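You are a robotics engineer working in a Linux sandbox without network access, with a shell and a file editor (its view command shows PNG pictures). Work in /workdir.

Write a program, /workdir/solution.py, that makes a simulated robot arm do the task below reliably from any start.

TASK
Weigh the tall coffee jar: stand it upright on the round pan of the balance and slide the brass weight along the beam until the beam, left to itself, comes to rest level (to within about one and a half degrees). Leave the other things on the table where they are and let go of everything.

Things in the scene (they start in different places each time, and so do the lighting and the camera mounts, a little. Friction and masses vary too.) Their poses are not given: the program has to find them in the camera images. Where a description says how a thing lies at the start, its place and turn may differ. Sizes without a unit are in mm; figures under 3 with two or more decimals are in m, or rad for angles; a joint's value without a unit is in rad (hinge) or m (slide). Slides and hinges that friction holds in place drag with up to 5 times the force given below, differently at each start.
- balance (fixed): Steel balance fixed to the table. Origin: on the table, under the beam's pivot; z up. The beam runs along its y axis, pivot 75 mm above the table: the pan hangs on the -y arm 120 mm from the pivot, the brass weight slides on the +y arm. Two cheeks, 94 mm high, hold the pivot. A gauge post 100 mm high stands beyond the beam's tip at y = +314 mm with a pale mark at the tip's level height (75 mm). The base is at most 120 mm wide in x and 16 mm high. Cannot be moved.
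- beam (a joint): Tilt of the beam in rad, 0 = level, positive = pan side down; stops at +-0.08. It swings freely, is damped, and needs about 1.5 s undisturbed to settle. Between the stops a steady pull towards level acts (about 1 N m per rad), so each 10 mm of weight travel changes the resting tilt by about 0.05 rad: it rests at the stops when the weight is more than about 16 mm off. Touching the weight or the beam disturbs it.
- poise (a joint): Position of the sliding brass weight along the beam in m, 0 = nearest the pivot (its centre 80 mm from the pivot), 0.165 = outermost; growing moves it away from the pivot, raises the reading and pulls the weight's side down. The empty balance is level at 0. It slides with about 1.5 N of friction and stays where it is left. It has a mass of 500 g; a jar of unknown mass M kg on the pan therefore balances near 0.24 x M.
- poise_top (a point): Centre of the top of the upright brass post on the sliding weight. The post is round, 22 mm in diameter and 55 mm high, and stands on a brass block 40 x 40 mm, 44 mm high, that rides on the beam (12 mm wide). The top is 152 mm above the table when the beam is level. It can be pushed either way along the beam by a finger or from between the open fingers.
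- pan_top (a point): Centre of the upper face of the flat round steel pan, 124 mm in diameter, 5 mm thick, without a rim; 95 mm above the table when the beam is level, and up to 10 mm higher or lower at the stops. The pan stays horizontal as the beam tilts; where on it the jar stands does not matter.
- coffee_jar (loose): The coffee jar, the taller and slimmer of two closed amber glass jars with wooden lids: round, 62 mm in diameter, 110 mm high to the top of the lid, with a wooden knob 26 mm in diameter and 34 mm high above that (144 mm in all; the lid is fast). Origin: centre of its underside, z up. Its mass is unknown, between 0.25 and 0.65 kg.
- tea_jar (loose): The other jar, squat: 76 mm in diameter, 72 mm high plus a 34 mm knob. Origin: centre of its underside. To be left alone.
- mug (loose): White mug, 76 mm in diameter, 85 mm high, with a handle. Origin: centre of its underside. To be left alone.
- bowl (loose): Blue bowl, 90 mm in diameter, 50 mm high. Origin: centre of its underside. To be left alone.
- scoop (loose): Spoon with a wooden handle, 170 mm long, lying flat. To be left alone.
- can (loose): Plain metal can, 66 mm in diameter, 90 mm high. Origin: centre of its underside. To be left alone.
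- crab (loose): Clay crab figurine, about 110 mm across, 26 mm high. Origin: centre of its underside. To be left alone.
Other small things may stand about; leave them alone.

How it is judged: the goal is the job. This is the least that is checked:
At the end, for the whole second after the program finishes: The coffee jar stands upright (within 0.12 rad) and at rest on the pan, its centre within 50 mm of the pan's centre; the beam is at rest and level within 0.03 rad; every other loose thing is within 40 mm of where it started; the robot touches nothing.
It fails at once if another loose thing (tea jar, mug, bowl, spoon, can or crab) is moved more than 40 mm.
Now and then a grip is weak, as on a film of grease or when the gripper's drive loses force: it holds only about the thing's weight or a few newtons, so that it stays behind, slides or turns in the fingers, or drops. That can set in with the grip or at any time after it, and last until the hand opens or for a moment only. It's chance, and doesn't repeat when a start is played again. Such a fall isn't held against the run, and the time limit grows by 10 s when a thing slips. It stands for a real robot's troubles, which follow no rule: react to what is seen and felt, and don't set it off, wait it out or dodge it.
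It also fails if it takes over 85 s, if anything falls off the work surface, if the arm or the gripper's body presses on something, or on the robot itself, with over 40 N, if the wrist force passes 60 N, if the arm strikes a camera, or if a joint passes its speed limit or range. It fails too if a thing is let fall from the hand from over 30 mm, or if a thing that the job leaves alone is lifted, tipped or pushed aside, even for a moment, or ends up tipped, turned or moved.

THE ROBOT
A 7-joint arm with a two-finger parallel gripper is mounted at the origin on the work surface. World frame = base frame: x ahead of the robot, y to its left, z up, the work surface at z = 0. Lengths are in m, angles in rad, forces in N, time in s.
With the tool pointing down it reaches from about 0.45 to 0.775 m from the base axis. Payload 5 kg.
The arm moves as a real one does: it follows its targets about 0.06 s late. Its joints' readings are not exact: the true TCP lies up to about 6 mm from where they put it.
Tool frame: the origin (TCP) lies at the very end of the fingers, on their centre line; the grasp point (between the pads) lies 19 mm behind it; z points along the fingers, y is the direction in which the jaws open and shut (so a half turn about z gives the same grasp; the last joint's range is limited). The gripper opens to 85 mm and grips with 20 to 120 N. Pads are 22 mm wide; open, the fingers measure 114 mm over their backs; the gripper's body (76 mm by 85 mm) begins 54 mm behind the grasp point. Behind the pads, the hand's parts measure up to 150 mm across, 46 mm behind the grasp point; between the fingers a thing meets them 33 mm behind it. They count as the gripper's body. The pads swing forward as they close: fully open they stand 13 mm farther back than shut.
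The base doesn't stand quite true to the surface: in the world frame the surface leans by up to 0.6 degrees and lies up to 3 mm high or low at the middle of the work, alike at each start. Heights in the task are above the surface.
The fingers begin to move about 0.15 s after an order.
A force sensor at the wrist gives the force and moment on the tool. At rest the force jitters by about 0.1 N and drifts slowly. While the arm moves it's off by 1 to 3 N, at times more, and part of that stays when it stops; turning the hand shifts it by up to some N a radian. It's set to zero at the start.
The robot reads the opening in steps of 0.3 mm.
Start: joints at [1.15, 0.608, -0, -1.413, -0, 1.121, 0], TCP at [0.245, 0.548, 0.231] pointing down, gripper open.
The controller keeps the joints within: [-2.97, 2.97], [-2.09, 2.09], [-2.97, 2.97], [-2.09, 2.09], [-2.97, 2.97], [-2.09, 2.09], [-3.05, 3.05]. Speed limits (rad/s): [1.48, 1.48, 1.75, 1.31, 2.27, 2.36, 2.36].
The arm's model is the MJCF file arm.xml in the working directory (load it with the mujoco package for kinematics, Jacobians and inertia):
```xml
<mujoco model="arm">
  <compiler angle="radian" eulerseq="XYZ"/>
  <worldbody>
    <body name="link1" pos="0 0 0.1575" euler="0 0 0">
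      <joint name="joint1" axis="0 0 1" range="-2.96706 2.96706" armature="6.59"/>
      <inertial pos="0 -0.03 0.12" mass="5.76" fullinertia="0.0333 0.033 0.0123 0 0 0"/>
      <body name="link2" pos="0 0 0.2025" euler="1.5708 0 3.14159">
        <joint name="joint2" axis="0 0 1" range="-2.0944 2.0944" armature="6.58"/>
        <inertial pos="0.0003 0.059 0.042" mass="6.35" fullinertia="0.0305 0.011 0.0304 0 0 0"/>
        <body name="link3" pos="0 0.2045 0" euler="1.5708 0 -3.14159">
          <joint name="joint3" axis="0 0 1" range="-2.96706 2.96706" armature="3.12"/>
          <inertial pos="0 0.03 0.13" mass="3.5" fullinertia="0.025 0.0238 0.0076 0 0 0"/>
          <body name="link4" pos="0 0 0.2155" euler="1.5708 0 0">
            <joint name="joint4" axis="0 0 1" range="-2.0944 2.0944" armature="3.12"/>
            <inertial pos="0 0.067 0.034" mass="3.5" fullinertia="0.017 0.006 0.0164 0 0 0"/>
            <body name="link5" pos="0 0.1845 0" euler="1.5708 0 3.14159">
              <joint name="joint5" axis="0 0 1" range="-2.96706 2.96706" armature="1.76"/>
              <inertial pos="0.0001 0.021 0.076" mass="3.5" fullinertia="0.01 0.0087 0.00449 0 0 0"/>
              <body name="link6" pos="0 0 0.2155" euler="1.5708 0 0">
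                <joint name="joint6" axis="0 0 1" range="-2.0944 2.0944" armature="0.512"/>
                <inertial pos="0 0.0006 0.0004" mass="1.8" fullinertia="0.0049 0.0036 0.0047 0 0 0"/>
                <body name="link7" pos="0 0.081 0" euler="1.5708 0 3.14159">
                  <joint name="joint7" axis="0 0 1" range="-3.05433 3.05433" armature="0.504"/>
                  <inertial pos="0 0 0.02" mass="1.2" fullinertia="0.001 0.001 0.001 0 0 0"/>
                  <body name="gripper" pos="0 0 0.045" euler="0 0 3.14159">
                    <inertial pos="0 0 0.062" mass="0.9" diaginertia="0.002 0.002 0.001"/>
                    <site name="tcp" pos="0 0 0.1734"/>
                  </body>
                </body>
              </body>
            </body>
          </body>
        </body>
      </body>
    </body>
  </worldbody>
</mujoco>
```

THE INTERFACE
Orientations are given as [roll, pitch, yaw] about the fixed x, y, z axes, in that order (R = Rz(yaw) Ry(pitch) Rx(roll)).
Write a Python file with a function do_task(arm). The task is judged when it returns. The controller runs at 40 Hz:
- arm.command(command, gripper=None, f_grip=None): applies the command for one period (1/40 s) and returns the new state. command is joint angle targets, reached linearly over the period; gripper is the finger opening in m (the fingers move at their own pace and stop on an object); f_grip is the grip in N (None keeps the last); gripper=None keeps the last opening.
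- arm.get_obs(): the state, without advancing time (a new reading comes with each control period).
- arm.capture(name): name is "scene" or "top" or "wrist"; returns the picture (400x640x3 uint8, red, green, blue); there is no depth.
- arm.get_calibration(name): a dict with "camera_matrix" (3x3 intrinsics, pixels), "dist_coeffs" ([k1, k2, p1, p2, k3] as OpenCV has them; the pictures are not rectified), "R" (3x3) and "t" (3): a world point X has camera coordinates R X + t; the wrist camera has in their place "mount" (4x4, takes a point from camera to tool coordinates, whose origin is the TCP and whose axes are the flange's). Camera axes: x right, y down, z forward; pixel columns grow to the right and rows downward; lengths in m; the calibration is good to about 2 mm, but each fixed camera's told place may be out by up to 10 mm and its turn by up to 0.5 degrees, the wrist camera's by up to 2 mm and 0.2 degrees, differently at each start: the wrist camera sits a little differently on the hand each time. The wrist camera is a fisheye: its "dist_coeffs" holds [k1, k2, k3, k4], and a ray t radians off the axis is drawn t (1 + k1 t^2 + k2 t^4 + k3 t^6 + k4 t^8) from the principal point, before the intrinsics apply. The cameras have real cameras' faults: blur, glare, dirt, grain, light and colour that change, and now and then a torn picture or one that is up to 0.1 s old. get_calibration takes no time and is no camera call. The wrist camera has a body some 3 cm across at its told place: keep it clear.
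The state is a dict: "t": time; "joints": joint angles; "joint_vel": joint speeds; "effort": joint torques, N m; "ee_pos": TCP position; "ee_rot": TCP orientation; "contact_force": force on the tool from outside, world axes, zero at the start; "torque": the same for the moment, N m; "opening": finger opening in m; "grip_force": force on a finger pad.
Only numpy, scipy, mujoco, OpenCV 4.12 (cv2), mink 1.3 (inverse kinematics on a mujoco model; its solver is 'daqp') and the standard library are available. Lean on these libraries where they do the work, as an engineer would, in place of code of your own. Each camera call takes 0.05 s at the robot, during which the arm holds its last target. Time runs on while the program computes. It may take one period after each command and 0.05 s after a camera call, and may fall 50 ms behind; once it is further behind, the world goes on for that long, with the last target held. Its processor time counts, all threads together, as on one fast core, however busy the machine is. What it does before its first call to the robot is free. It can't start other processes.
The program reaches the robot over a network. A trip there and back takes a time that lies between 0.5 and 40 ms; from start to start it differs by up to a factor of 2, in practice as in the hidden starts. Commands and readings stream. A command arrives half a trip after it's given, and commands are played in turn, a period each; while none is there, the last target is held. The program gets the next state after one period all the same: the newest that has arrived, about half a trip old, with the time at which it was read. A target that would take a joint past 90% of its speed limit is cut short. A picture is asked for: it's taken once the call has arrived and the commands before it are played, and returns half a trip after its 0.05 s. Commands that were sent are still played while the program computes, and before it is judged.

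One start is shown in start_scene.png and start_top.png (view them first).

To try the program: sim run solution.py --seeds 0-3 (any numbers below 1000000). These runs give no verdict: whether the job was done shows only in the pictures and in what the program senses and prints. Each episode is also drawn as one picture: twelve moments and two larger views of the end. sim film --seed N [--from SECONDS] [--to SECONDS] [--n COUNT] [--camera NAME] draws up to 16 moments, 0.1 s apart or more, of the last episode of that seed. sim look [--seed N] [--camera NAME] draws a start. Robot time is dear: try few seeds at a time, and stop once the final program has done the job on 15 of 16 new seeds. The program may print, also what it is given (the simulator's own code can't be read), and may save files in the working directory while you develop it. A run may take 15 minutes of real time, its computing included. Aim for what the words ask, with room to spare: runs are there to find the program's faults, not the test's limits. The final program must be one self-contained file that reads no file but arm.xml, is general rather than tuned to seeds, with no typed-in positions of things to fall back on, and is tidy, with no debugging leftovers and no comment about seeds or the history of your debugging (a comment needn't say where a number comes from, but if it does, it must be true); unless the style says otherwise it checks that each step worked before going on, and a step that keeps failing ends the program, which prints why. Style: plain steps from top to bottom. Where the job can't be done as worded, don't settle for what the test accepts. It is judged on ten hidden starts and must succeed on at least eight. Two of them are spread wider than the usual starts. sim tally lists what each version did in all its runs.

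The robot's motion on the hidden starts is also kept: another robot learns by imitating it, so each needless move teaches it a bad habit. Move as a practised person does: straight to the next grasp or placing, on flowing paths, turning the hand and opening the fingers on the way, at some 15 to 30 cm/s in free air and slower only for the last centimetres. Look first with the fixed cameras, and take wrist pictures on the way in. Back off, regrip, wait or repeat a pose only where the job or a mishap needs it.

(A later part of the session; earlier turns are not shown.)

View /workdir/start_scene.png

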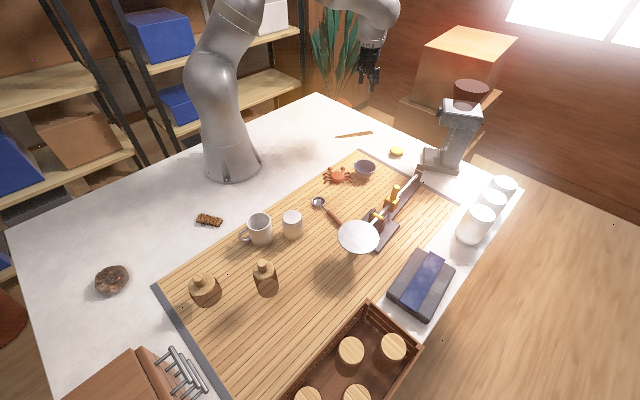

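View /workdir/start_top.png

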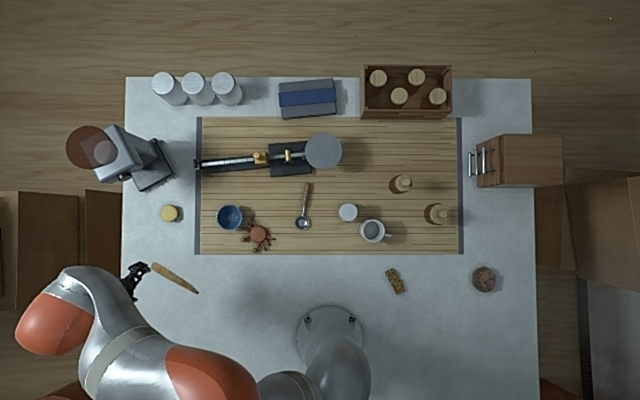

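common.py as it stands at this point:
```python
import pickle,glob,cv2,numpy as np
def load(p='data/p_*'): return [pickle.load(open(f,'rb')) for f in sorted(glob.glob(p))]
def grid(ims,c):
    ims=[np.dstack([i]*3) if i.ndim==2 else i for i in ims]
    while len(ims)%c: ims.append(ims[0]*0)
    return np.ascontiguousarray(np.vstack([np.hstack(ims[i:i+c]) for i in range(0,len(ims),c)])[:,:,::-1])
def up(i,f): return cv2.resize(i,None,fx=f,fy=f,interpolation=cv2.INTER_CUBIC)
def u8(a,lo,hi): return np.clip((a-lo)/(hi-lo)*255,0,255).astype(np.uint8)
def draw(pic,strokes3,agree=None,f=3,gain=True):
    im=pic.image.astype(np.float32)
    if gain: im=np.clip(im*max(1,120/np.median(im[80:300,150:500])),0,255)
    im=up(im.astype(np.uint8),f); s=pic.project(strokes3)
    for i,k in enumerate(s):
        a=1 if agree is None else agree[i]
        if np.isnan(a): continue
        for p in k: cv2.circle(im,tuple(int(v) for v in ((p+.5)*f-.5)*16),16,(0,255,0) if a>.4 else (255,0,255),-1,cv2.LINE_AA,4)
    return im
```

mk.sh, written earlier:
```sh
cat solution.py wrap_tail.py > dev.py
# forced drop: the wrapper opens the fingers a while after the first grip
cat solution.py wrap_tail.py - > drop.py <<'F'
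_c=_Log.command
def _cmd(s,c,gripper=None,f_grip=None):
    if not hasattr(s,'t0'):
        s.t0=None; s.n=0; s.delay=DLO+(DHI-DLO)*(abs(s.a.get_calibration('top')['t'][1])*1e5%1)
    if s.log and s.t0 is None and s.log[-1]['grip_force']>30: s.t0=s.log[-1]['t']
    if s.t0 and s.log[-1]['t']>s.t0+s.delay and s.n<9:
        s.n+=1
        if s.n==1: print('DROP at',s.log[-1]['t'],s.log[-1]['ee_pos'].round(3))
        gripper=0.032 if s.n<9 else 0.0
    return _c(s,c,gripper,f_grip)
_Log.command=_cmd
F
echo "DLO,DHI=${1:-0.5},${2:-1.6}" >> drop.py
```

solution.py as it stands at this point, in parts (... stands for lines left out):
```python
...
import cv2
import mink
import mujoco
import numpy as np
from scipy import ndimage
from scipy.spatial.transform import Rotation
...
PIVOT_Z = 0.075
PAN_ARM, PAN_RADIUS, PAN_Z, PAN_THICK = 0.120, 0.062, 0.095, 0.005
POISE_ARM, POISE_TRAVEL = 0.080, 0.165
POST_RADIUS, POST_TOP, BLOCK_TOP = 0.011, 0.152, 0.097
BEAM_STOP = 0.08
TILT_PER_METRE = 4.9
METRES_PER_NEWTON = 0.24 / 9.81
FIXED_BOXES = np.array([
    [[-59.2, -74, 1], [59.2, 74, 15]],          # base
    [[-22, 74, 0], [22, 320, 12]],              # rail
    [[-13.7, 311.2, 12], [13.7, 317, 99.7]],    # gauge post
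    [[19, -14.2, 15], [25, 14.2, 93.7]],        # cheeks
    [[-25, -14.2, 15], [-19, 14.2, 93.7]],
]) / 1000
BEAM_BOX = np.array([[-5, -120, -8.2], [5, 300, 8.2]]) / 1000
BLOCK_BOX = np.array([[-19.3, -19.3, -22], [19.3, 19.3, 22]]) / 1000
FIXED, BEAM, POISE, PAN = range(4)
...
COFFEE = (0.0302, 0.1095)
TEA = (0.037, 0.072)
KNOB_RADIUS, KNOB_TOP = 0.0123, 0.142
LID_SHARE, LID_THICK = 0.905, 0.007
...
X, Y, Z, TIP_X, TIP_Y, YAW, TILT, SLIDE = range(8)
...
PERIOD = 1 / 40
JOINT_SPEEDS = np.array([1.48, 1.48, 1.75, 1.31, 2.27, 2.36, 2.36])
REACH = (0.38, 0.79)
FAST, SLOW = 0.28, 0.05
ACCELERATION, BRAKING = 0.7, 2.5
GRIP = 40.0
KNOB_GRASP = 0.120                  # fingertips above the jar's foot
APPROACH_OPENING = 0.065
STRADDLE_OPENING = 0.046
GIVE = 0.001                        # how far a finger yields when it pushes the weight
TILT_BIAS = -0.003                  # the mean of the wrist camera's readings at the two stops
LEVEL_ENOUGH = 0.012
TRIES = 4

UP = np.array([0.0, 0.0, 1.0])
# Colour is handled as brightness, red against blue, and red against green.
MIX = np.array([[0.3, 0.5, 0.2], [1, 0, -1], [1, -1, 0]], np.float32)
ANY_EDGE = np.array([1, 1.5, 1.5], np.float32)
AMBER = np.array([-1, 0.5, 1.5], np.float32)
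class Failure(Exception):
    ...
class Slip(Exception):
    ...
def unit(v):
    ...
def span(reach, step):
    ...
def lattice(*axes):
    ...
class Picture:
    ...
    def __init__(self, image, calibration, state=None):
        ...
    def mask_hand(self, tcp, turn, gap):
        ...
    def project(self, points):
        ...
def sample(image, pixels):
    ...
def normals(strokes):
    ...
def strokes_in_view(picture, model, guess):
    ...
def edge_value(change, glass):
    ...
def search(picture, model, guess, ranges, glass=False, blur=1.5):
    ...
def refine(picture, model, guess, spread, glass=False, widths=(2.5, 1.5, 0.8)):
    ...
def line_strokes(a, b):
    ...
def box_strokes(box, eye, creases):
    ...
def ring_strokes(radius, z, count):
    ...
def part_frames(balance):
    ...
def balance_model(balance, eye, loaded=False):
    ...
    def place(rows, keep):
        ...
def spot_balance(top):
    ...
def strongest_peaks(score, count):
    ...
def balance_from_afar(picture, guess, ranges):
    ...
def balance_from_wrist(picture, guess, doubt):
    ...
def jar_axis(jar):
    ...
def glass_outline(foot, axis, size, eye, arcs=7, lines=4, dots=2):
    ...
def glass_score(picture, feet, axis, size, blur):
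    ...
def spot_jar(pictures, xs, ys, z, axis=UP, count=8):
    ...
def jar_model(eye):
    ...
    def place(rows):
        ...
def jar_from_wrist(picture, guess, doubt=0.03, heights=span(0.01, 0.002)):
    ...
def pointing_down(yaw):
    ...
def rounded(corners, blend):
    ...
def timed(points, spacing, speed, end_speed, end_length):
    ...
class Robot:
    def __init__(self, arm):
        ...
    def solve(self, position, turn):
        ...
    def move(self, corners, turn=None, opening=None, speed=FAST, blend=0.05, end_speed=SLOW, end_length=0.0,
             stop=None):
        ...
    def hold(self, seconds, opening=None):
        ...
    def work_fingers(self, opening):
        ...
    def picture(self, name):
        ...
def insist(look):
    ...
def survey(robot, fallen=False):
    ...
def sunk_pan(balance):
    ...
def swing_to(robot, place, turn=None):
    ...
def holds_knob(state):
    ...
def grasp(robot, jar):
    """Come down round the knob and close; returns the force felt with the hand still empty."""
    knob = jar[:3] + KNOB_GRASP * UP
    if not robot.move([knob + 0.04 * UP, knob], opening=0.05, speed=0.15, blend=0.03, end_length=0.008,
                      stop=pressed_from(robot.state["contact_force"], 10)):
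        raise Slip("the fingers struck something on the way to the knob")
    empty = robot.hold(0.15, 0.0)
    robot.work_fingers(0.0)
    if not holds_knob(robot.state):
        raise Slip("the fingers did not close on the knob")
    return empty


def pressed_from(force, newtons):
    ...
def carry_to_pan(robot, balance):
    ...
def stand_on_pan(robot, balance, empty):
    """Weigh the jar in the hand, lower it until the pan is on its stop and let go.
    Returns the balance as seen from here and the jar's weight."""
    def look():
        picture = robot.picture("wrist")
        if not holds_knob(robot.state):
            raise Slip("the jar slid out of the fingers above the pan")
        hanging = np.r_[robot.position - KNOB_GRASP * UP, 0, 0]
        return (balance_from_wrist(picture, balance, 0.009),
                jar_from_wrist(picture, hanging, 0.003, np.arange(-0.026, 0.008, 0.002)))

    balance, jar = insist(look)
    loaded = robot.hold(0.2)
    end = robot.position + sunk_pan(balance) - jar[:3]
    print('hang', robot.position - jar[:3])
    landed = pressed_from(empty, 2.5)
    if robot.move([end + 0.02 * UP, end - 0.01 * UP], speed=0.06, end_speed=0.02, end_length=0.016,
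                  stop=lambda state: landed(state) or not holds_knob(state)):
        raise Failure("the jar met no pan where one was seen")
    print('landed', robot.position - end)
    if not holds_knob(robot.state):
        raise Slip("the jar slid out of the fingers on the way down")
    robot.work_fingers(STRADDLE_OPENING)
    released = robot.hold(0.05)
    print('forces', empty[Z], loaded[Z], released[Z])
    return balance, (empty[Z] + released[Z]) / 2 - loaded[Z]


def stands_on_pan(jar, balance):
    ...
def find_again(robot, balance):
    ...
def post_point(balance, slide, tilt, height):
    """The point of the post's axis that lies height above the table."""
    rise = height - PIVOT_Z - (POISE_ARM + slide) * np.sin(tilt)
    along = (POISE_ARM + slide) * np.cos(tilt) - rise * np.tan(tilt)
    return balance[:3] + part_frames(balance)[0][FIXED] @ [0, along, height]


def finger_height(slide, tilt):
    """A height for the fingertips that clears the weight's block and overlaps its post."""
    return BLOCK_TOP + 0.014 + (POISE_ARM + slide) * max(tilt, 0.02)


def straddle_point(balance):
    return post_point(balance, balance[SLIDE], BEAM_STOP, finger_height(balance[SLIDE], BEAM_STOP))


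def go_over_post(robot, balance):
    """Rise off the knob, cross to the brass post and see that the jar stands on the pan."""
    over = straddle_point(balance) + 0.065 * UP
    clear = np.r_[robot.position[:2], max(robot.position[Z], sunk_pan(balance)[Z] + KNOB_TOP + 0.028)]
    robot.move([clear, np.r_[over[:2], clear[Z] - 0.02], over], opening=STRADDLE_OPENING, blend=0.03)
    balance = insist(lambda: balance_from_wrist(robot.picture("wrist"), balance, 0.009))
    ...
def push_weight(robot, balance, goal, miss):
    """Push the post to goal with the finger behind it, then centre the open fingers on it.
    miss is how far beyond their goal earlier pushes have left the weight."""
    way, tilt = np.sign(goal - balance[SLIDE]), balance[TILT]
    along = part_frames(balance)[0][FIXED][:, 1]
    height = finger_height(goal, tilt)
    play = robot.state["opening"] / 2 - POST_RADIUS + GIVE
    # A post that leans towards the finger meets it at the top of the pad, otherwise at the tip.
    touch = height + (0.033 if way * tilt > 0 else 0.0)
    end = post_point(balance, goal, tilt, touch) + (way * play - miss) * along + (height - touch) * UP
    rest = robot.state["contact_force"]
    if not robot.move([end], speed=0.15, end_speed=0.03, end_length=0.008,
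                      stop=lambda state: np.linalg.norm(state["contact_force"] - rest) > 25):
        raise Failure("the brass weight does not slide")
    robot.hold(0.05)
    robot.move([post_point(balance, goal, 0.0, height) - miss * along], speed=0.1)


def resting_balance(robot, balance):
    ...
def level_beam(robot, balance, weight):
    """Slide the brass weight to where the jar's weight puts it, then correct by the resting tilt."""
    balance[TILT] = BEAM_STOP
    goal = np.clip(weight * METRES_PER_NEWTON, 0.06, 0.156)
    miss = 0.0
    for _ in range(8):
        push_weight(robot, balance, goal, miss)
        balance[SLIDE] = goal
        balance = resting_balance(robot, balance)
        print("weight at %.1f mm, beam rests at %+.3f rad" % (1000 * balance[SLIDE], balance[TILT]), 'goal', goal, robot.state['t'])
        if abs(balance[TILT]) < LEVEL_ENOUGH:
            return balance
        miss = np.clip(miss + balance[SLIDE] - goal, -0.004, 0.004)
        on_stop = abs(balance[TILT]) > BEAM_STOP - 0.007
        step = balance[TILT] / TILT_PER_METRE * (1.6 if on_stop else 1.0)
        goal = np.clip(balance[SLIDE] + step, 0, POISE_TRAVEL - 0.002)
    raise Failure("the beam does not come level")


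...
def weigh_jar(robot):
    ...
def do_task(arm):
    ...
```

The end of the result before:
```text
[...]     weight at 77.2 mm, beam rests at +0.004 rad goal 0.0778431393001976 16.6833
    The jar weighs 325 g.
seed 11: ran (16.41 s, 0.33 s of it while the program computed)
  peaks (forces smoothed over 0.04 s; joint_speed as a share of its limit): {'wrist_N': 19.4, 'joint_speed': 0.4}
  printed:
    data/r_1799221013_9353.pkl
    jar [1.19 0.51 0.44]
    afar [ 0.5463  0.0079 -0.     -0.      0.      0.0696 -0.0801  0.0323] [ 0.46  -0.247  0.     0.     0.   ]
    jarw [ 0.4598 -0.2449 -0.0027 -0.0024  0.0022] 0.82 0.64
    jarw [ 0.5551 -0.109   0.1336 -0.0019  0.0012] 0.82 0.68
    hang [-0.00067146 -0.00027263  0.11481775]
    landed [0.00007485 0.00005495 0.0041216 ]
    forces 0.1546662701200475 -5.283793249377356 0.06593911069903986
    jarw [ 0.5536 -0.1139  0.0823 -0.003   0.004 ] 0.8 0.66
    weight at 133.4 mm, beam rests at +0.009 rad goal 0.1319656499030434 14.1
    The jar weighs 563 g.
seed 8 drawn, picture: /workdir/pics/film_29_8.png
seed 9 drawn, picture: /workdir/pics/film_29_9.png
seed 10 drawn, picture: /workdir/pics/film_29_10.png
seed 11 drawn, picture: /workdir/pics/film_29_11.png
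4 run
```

```bash
cd /workdir; python - <<'E'
s=open('solution.py').read()
a=s.index("    end = robot.position + sunk_pan(balance) - jar[:3]"); b=s.index("    if not holds_knob(robot.state):\n        raise Slip(\"the jar slid out of the fingers on the way down")
s=s[:a]+'''    end = robot.position + sunk_pan(balance) - jar[:3] + 0.007 * UP
    print('hang', robot.position - jar[:3])
    on_stop = pressed_from(empty, 2.5)
    r=robot.move([end + 0.02 * UP, end], speed=0.07, end_speed=0.02, end_length=0.008,
               stop=lambda state: on_stop(state) or not holds_knob(state))
    print('landed', r, robot.position - end, robot.state['contact_force'][Z]-loaded[Z])
'''+s[b:]
s=s.replace("lower it until the pan is on its stop and let go","lower it until the pan has all but sunk to its stop and let go")
s=s.replace('''    height = finger_height(goal, tilt)
    play''','''    # The fingertips follow the beam's slope, and come lower first if the post has sunk away from them.
    start = robot.position.copy()
    start[Z] = min(start[Z], post_point(balance, 0, 0, POST_TOP)[Z] + (POISE_ARM + goal) * tilt - 0.016)
    height = start[Z] - post_point(balance, balance[SLIDE], 0, 0)[Z] + (goal - balance[SLIDE]) * tilt
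    play''')
s=s.replace("robot.move([end], speed=0.15, end_speed=0.03,","robot.move([start, end], speed=0.15, blend=0.006, end_speed=0.03,")
s=s.replace('''def finger_height(slide, tilt):
    """A height for the fingertips that clears the weight's block and overlaps its post."""
    return BLOCK_TOP + 0.014 + (POISE_ARM + slide) * max(tilt, 0.02)


def straddle_point(balance):
    return post_point(balance, balance[SLIDE], BEAM_STOP, finger_height(balance[SLIDE], BEAM_STOP))
''','''def straddle_point(balance):
    """Where the fingertips flank the post, clear of its block, while the pan is down."""
    height = BLOCK_TOP + 0.014 + (POISE_ARM + balance[SLIDE]) * BEAM_STOP
    return post_point(balance, balance[SLIDE], BEAM_STOP, height)
''')
s=s.replace("GIVE = 0.001  ","GIVE = 0.0007 ")
s=s.replace("    miss = 0.0\n    for _ in range(8):","    miss = 0.0\n    for count in range(1, 9):")
s=s.replace("miss + balance[SLIDE] - goal,","miss + (balance[SLIDE] - goal) / min(count, 2),")
s=s.replace("how far beyond their goal earlier","how far outward of their goal earlier")
open('solution.py','w').write(s)
E
sh mk.sh 0.55 1.5; sim run drop.py --seeds 12-17 | grep -v '^    bal '
```

```text
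seed 12: ran (14.28 s, 1.52 s of it while the program computed)
  peaks (forces smoothed over 0.04 s; joint_speed as a share of its limit): {'wrist_N': 4.65, 'joint_speed': 0.66}
  printed:
    data/r_1799221072_0921.pkl
    jar [1.25 0.6  0.56]
    afar [ 0.6671 -0.07   -0.     -0.      0.     -0.011  -0.0012 -0.001 ] [ 0.469 -0.187  0.     0.     0.   ]
    jarw [ 0.4579 -0.1932 -0.0042 -0.0012  0.0044] 0.88 0.71
    DROP at 6.2583 [ 0.494 -0.194  0.26 ]
    Mishap: the jar slid out of the fingers 6.5833
    jarw [ 0.5471 -0.1897 -0.0109 -0.0005 -0.0017] 0.45 0.57
    jar [0.61 0.57 0.48]
    jar [0.32 0.3 ]
    looking again: the coffee jar is not to be seen standing within reach
    jar [0.62 0.56 0.49]
    jar [0.32 0.28]
    looking again: the coffee jar is not to be seen standing within reach
    jar [0.61 0.55 0.49]
    jar [0.31 0.29]
    looking again: the coffee jar is not to be seen standing within reach
    jar [0.61 0.56 0.49]
    jar [0.31 0.3 ]
    Stopped: the coffee jar is not to be seen standing within reach
seed 13: ran (14.45 s, 1.48 s of it while the program computed)
  peaks (forces smoothed over 0.04 s; joint_speed as a share of its limit): {'wrist_N': 4.56, 'joint_speed': 0.4}
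  printed:
    data/r_1799221072_8048.pkl
    jar [1.32 0.64 0.57]
    afar [ 0.5259  0.0666 -0.     -0.      0.     -0.1924 -0.0801  0.025 ] [ 0.448 -0.263  0.     0.     0.   ]
    jarw [ 0.4361 -0.2671 -0.0025 -0.0032  0.0026] 0.84 0.74
    DROP at 6.4333 [ 0.438 -0.26   0.25 ]
    Mishap: the jar slid out of the fingers 6.7583
    jarw [ 0.4438 -0.1819  0.0108 -0.     -0.0007] 0.31 0.34
    jar [0.66 0.59 0.57]
    jar [0.34 0.27]
    looking again: the coffee jar is not to be seen standing within reach
    jar [0.65 0.61 0.55]
    jar [0.31 0.24]
    looking again: the coffee jar is not to be seen standing within reach
    jar [0.66 0.61 0.56]
    jar [0.33 0.25]
    looking again: the coffee jar is not to be seen standing within reach
    jar [0.63 0.62 0.59]
    jar [0.35 0.27]
    Stopped: the coffee jar is not to be seen standing within reach
seed 14: ran (16.56 s, 0.92 s of it while the program computed)
  peaks (forces smoothed over 0.04 s; joint_speed as a share of its limit): {'wrist_N': 5.66, 'joint_speed': 0.38}
  printed:
    data/r_1799221072_2474.pkl
    jar [1.4  0.63 0.56]
    afar [ 0.6832  0.047  -0.     -0.      0.      0.0666 -0.0799  0.0421] [ 0.523 -0.399  0.     0.     0.   ]
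    jarw [ 0.5171 -0.4063 -0.0027 -0.0013  0.0035] 0.85 0.74
    DROP at 6.9917 [ 0.527 -0.388  0.258]
    Mishap: the jar slid out of the fingers 7.3167
    jarw [ 0.5906 -0.3321 -0.0115  0.0006  0.0014] 0.29 0.36
    jar [0.65 0.6  0.55]
    jar [0.37 0.3 ]
    looking again: the coffee jar is not to be seen standing within reach
    jar [0.74 0.57 0.54]
    jar [0.36 0.24]
    jarw [ 0.4325  0.2492  0.0069  0.0021 -0.0015] 0.47 0.34
    looking again: the jar's edges do not fit the wrist picture
    jarw [ 0.4303  0.251  -0.0063 -0.0001 -0.0014] 0.48 0.52
    looking again: the jar's edges do not fit the wrist picture
    jarw [ 0.43    0.2508 -0.0059 -0.0002 -0.003 ] 0.46 0.5
    looking again: the jar's edges do not fit the wrist picture
    jarw [ 0.4305  0.2509 -0.005  -0.0001 -0.0018] 0.5 0.44
    Stopped: the jar's edges do not fit the wrist picture
seed 15: ran (14.37 s, 1.48 s of it while the program computed)
  peaks (forces smoothed over 0.04 s; joint_speed as a share of its limit): {'wrist_N': 5.01, 'joint_speed': 0.37}
  printed:
    data/r_1799221072_1402.pkl
    jar [1.17 0.62 0.5 ]
    afar [ 0.6677  0.0179 -0.     -0.      0.     -0.281  -0.08    0.0164] [ 0.579 -0.212  0.     0.     0.   ]
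    jarw [ 0.5724 -0.2141 -0.0028 -0.0024  0.0052] 0.83 0.6
    DROP at 6.3 [ 0.574 -0.211  0.243]
    Mishap: the jar slid out of the fingers 6.625
    jarw [ 0.6024 -0.1744  0.0782 -0.0003 -0.0007] 0.22 0.33
    jar [0.63 0.5  0.49]
    jar [0.41 0.23]
    looking again: the coffee jar is not to be seen standing within reach
    jar [0.63 0.5  0.46]
    jar [0.42 0.24]
    looking again: the coffee jar is not to be seen standing within reach
    jar [0.64 0.5  0.46]
    jar [0.4  0.23]
    looking again: the coffee jar is not to be seen standing within reach
    jar [0.64 0.5  0.47]
    jar [0.42 0.23]
    Stopped: the coffee jar is not to be seen standing within reach
seed 16: ran (14.92 s, 1.43 s of it while the program computed)
  peaks (forces smoothed over 0.04 s; joint_speed as a share of its limit): {'wrist_N': 4.92, 'joint_speed': 0.42}
  printed:
    data/r_1799221095_8631.pkl
    jar [1.13 0.48 0.47]
    afar [ 0.6304 -0.116  -0.     -0.      0.     -0.1546 -0.08    0.0361] [ 0.376 -0.329  0.     0.     0.   ]
    jarw [ 0.3672 -0.3279 -0.0017 -0.0012  0.0038] 0.85 0.74
    DROP at 6.3333 [ 0.367 -0.328  0.18 ]
    Mishap: the jar slid out of the fingers 6.6333
    jarw [ 0.3581 -0.3528 -0.0112 -0.0001  0.0009] 0.36 0.27
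    jar [0.67 0.5  0.48]
    jar [0.37 0.21]
    looking again: the coffee jar is not to be seen standing within reach
    jar [0.68 0.5  0.45]
    jar [0.35 0.26]
    looking again: the coffee jar is not to be seen standing within reach
    jar [0.66 0.48 0.47]
    jar [0.36 0.19]
    looking again: the coffee jar is not to be seen standing within reach
    jar [0.66 0.48 0.46]
    jar [0.36 0.25]
    Stopped: the coffee jar is not to be seen standing within reach
seed 17: ran (20.84 s, 0.33 s of it while the program computed)
  peaks (forces smoothed over 0.04 s; joint_speed as a share of its limit): {'wrist_N': 7.39, 'joint_speed': 0.56}
  printed:
    data/r_1799221096_1524.pkl
    jar [1.13 0.66 0.51]
    afar [ 0.6354  0.0011 -0.     -0.      0.     -0.1415 -0.0478  0.0105] [ 0.35  -0.252  0.     0.     0.   ]
    jarw [ 0.3463 -0.2567 -0.0011 -0.0018  0.0004] 0.84 0.74
    Mishap: the jar slid out of the fingers 6.0833
    DROP at 6.8833 [ 0.346 -0.257  0.234]
    jarw [ 0.3331 -0.2536 -0.     -0.0013  0.0007] 0.88 0.71
    jarw [ 0.3335 -0.2538 -0.0015 -0.0025  0.0008] 0.84 0.75
    jarw [ 0.6166 -0.1215  0.1338  0.0001  0.0013] 0.77 0.58
    hang [-0.00140627 -0.00058212  0.11462522]
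    landed True [0. 0. 0.] 1.2176531404554782
    forces -0.07538959200549104 -4.872213858338345 0.1431509575799468
    jarw [ 0.6156 -0.126   0.0855 -0.0033  0.0036] 0.75 0.8
    weight at 120.4 mm, beam rests at +0.008 rad goal 0.12002677776453997 18.5333
    The jar weighs 509 g.
seed 12 drawn, picture: /workdir/pics/film_35_12.png
seed 13 drawn, picture: /workdir/pics/film_35_13.png
seed 14 drawn, picture: /workdir/pics/film_35_14.png
seed 15 drawn, picture: /workdir/pics/film_35_15.png
seed 16 drawn, picture: /workdir/pics/film_35_16.png
seed 17 drawn, picture: /workdir/pics/film_35_17.png
6 run
```

```bash
cd /workdir; python - <<'E'
from common import *
ims=[]
for n in ('0921','8048','2474','1402','8631'):
    d=load('data/r_*_'+n+'.pkl')[0]; P=d['pics']
    w=[p[1] for p in P if p[0]=='wrist'][1]
    ims+=[w,cv2.resize(P[-2][1][150:400,100:500],(640,400)),cv2.resize(P[-1][1][80:305,190:550],(640,400))]
cv2.imwrite('pics/z.png',grid(ims,3))
E
sim film --seed 16 --from 6.2 --to 7.7 --n 16 --camera wrist
```

View /workdir/pics/z.png

```text
picture: /workdir/pics/part_0_16.png
```

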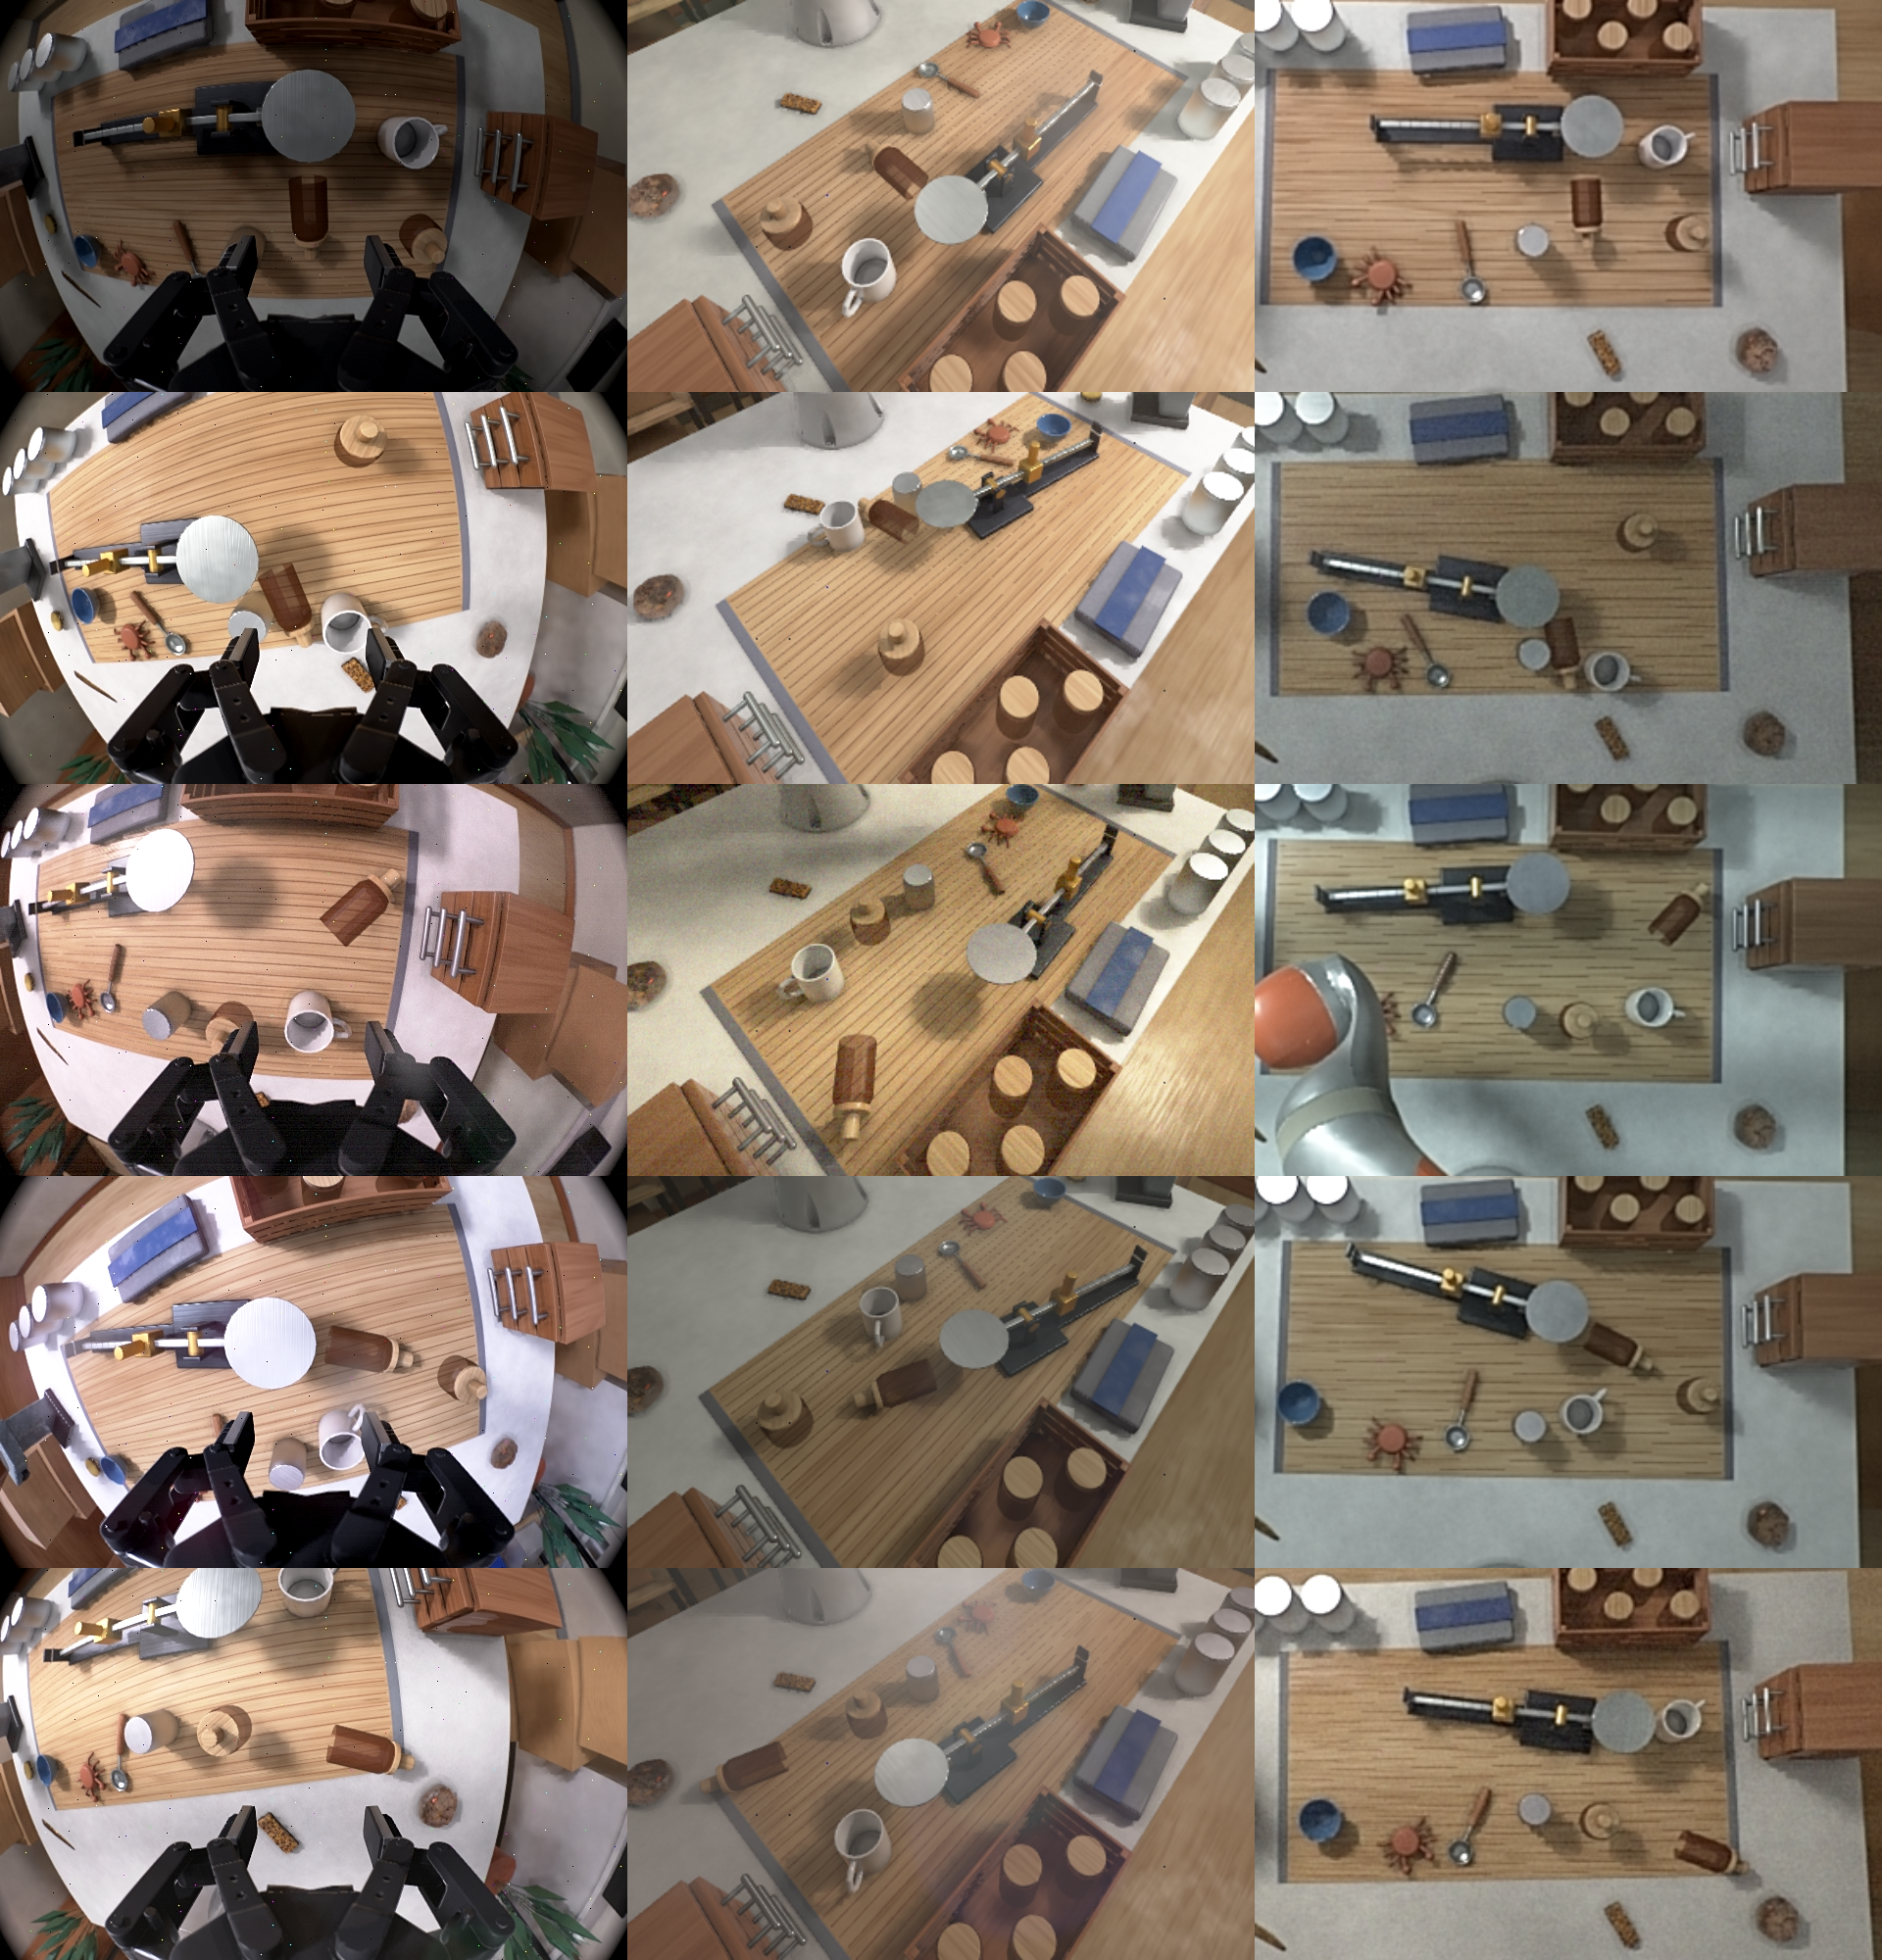

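```bash
cd /workdir; python - <<'E'
from common import *
np.set_printoptions(suppress=True,linewidth=200)
d=load('data/r_*_1524*')[0]
for i,o in enumerate(d['log']):
    if 5.3<o['t']<6.3: print(round(o['t'],2),o['ee_pos'].round(4),o['contact_force'].round(2),round(o['opening'],4),round(o['grip_force'],1))
for f in sorted(glob.glob('data/r_*')):
    d=pickle.load(open(f,'rb')); g=np.array([o['grip_force'] for o in d['log']]); op=np.array([o['opening'] for o in d['log']]); i=np.argmax(g>30)
    j=i+np.argmax(g[i:]<25); s=g[i+4:j-2]
    if len(s): print(f,j-i,s[0].round(1),s.min().round(1),s.max().round(1),op[i+4:j-2].min(),op[i+4:j-2].max())
E
```

View /workdir/pics/part_0_16.png

```text
5.31 [ 0.3463 -0.2567  0.1189] [0.09 0.08 0.  ] 0.033 0.0
5.33 [ 0.3463 -0.2567  0.1189] [0.05 0.16 0.06] 0.0291 0.0
5.36 [ 0.3464 -0.2567  0.1189] [ 0.06 -0.41  4.48] 0.0257 7.5
5.38 [ 0.3464 -0.2567  0.119 ] [-0.9  -0.27  5.57] 0.0246 38.8
5.41 [ 0.3464 -0.2567  0.119 ] [-0.42 -0.29  4.51] 0.0246 39.0
5.43 [ 0.3464 -0.2567  0.119 ] [-0.42 -0.37  4.36] 0.0246 39.0
5.46 [ 0.3464 -0.2567  0.119 ] [-0.38 -0.47  4.25] 0.0246 39.0
5.48 [ 0.3464 -0.2567  0.119 ] [-0.39 -0.49  4.22] 0.0246 39.0
5.51 [ 0.3464 -0.2567  0.119 ] [-0.22 -0.45  3.89] 0.0246 39.0
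5.53 [ 0.3464 -0.2567  0.119 ] [ 0.07 -0.19  1.64] 0.0246 39.1
5.56 [ 0.3463 -0.2567  0.1191] [-0.08 -1.3  -0.32] 0.0246 39.4
5.58 [ 0.3463 -0.2567  0.1192] [-0.01  0.3  -5.33] 0.0246 39.5
5.61 [ 0.3462 -0.2566  0.1195] [ 0.26  0.2  -5.74] 0.0246 39.5
5.63 [ 0.3462 -0.2566  0.1201] [ 0.16 -0.01 -6.51] 0.0246 39.5
5.66 [ 0.3462 -0.2565  0.121 ] [-0.04 -0.06 -6.67] 0.0246 39.5
5.68 [ 0.3461 -0.2565  0.1223] [-0.46  0.07 -7.17] 0.0246 39.5
5.71 [ 0.3461 -0.2565  0.124 ] [ 0.08  0.46 -7.04] 0.0246 39.5
5.73 [ 0.3461 -0.2565  0.1261] [ 0.43  0.33 -7.08] 0.0246 39.5
5.76 [ 0.3461 -0.2565  0.1287] [ 0.06  0.55 -7.42] 0.0243 39.5
5.78 [ 0.3461 -0.2565  0.1318] [-0.15  0.08 -7.31] 0.0243 39.5
5.81 [ 0.3461 -0.2565  0.1352] [-0.51  0.09 -7.05] 0.0243 39.5
5.83 [ 0.3461 -0.2565  0.1392] [-0.49  0.81 -7.52] 0.0243 39.5
5.86 [ 0.3461 -0.2565  0.1435] [ 0.35  0.25 -7.04] 0.0239 39.4
5.88 [ 0.3461 -0.2565  0.1483] [ 0.07 -0.04 -6.83] 0.0239 39.4
5.91 [ 0.3461 -0.2565  0.1536] [ 1.04 -0.35 -6.27] 0.0236 39.4
5.93 [ 0.3461 -0.2565  0.1592] [-0.06 -0.73 -5.36] 0.0229 39.3
5.96 [ 0.3461 -0.2565  0.1653] [0.4  0.6  0.02] 0.0208 0.0
5.98 [ 0.3462 -0.2566  0.1717] [ 1.29  0.86 -0.17] 0.0167 0.0
6.01 [ 0.3463 -0.2566  0.1783] [1.85 0.54 0.25] 0.0128 0.0
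6.03 [ 0.3463 -0.2566  0.1851] [0.52 0.92 1.92] 0.0087 0.0
6.06 [ 0.3464 -0.2567  0.1915] [0.13 1.07 4.8 ] 0.0045 0.0
6.08 [ 0.3465 -0.2568  0.1968] [-0.46  0.4   5.86] 0.001 0.0
6.11 [ 0.3466 -0.2569  0.2007] [-0.05 -0.08  6.32] 0.0003 0.0
6.13 [ 0.3467 -0.257   0.2032] [ 0.13 -0.11  4.56] 0.0 0.0
6.16 [ 0.3467 -0.257   0.2043] [ 0.44 -0.37  2.19] 0.0 0.0
6.18 [ 0.3467 -0.2569  0.2048] [0.27 0.43 0.68] 0.0 0.0
6.21 [ 0.3466 -0.2568  0.2051] [ 0.27 -0.21  0.01] 0.0 0.0
6.23 [ 0.3465 -0.2567  0.2054] [ 0.2   0.08 -0.72] 0.0 0.0
6.26 [ 0.3464 -0.2567  0.2059] [ 0.46 -0.26 -1.1 ] 0.0 0.0
6.28 [ 0.3463 -0.2566  0.2068] [ 0.23  0.02 -1.41] 0.0024 0.0
data/r_1799220591379.pkl 151 42.0 40.0 44.3 0.024984 0.024984
data/r_1799220641_0665.pkl 20 39.1 35.8 39.2 0.02429 0.024637
data/r_1799220641_3325.pkl 125 39.1 39.1 41.5 0.024637 0.024637
data/r_1799220641_5657.pkl 125 39.2 39.2 40.4 0.024637 0.024637
data/r_1799220641_8832.pkl 126 39.1 39.1 41.0 0.024637 0.024637
data/r_1799220654_2823.pkl 10 39.1 39.0 39.1 0.024637 0.024637
data/r_1799220659_4695.pkl 137 39.0 39.0 41.2 0.024637 0.024637
data/r_1799221013_1768.pkl 141 39.3 30.7 43.3 0.02429 0.024637
data/r_1799221013_2029.pkl 147 39.1 39.1 41.3 0.024637 0.024637
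data/r_1799221013_2760.pkl 125 39.1 39.1 42.5 0.024637 0.024637
data/r_1799221013_9353.pkl 128 38.9 38.9 41.9 0.024637 0.024637
data/r_1799221072_0921.pkl 50 39.0 39.0 39.4 0.024637 0.024637
data/r_1799221072_1402.pkl 44 39.2 39.2 39.4 0.024637 0.024637
data/r_1799221072_2474.pkl 47 39.1 39.1 39.5 0.024637 0.024637
data/r_1799221072_8048.pkl 46 39.0 39.0 39.4 0.024637 0.024637
data/r_1799221095_8631.pkl 34 39.0 39.0 39.4 0.024637 0.024637
data/r_1799221096_1524.pkl 23 39.0 39.0 39.5 0.023943 0.024637
```

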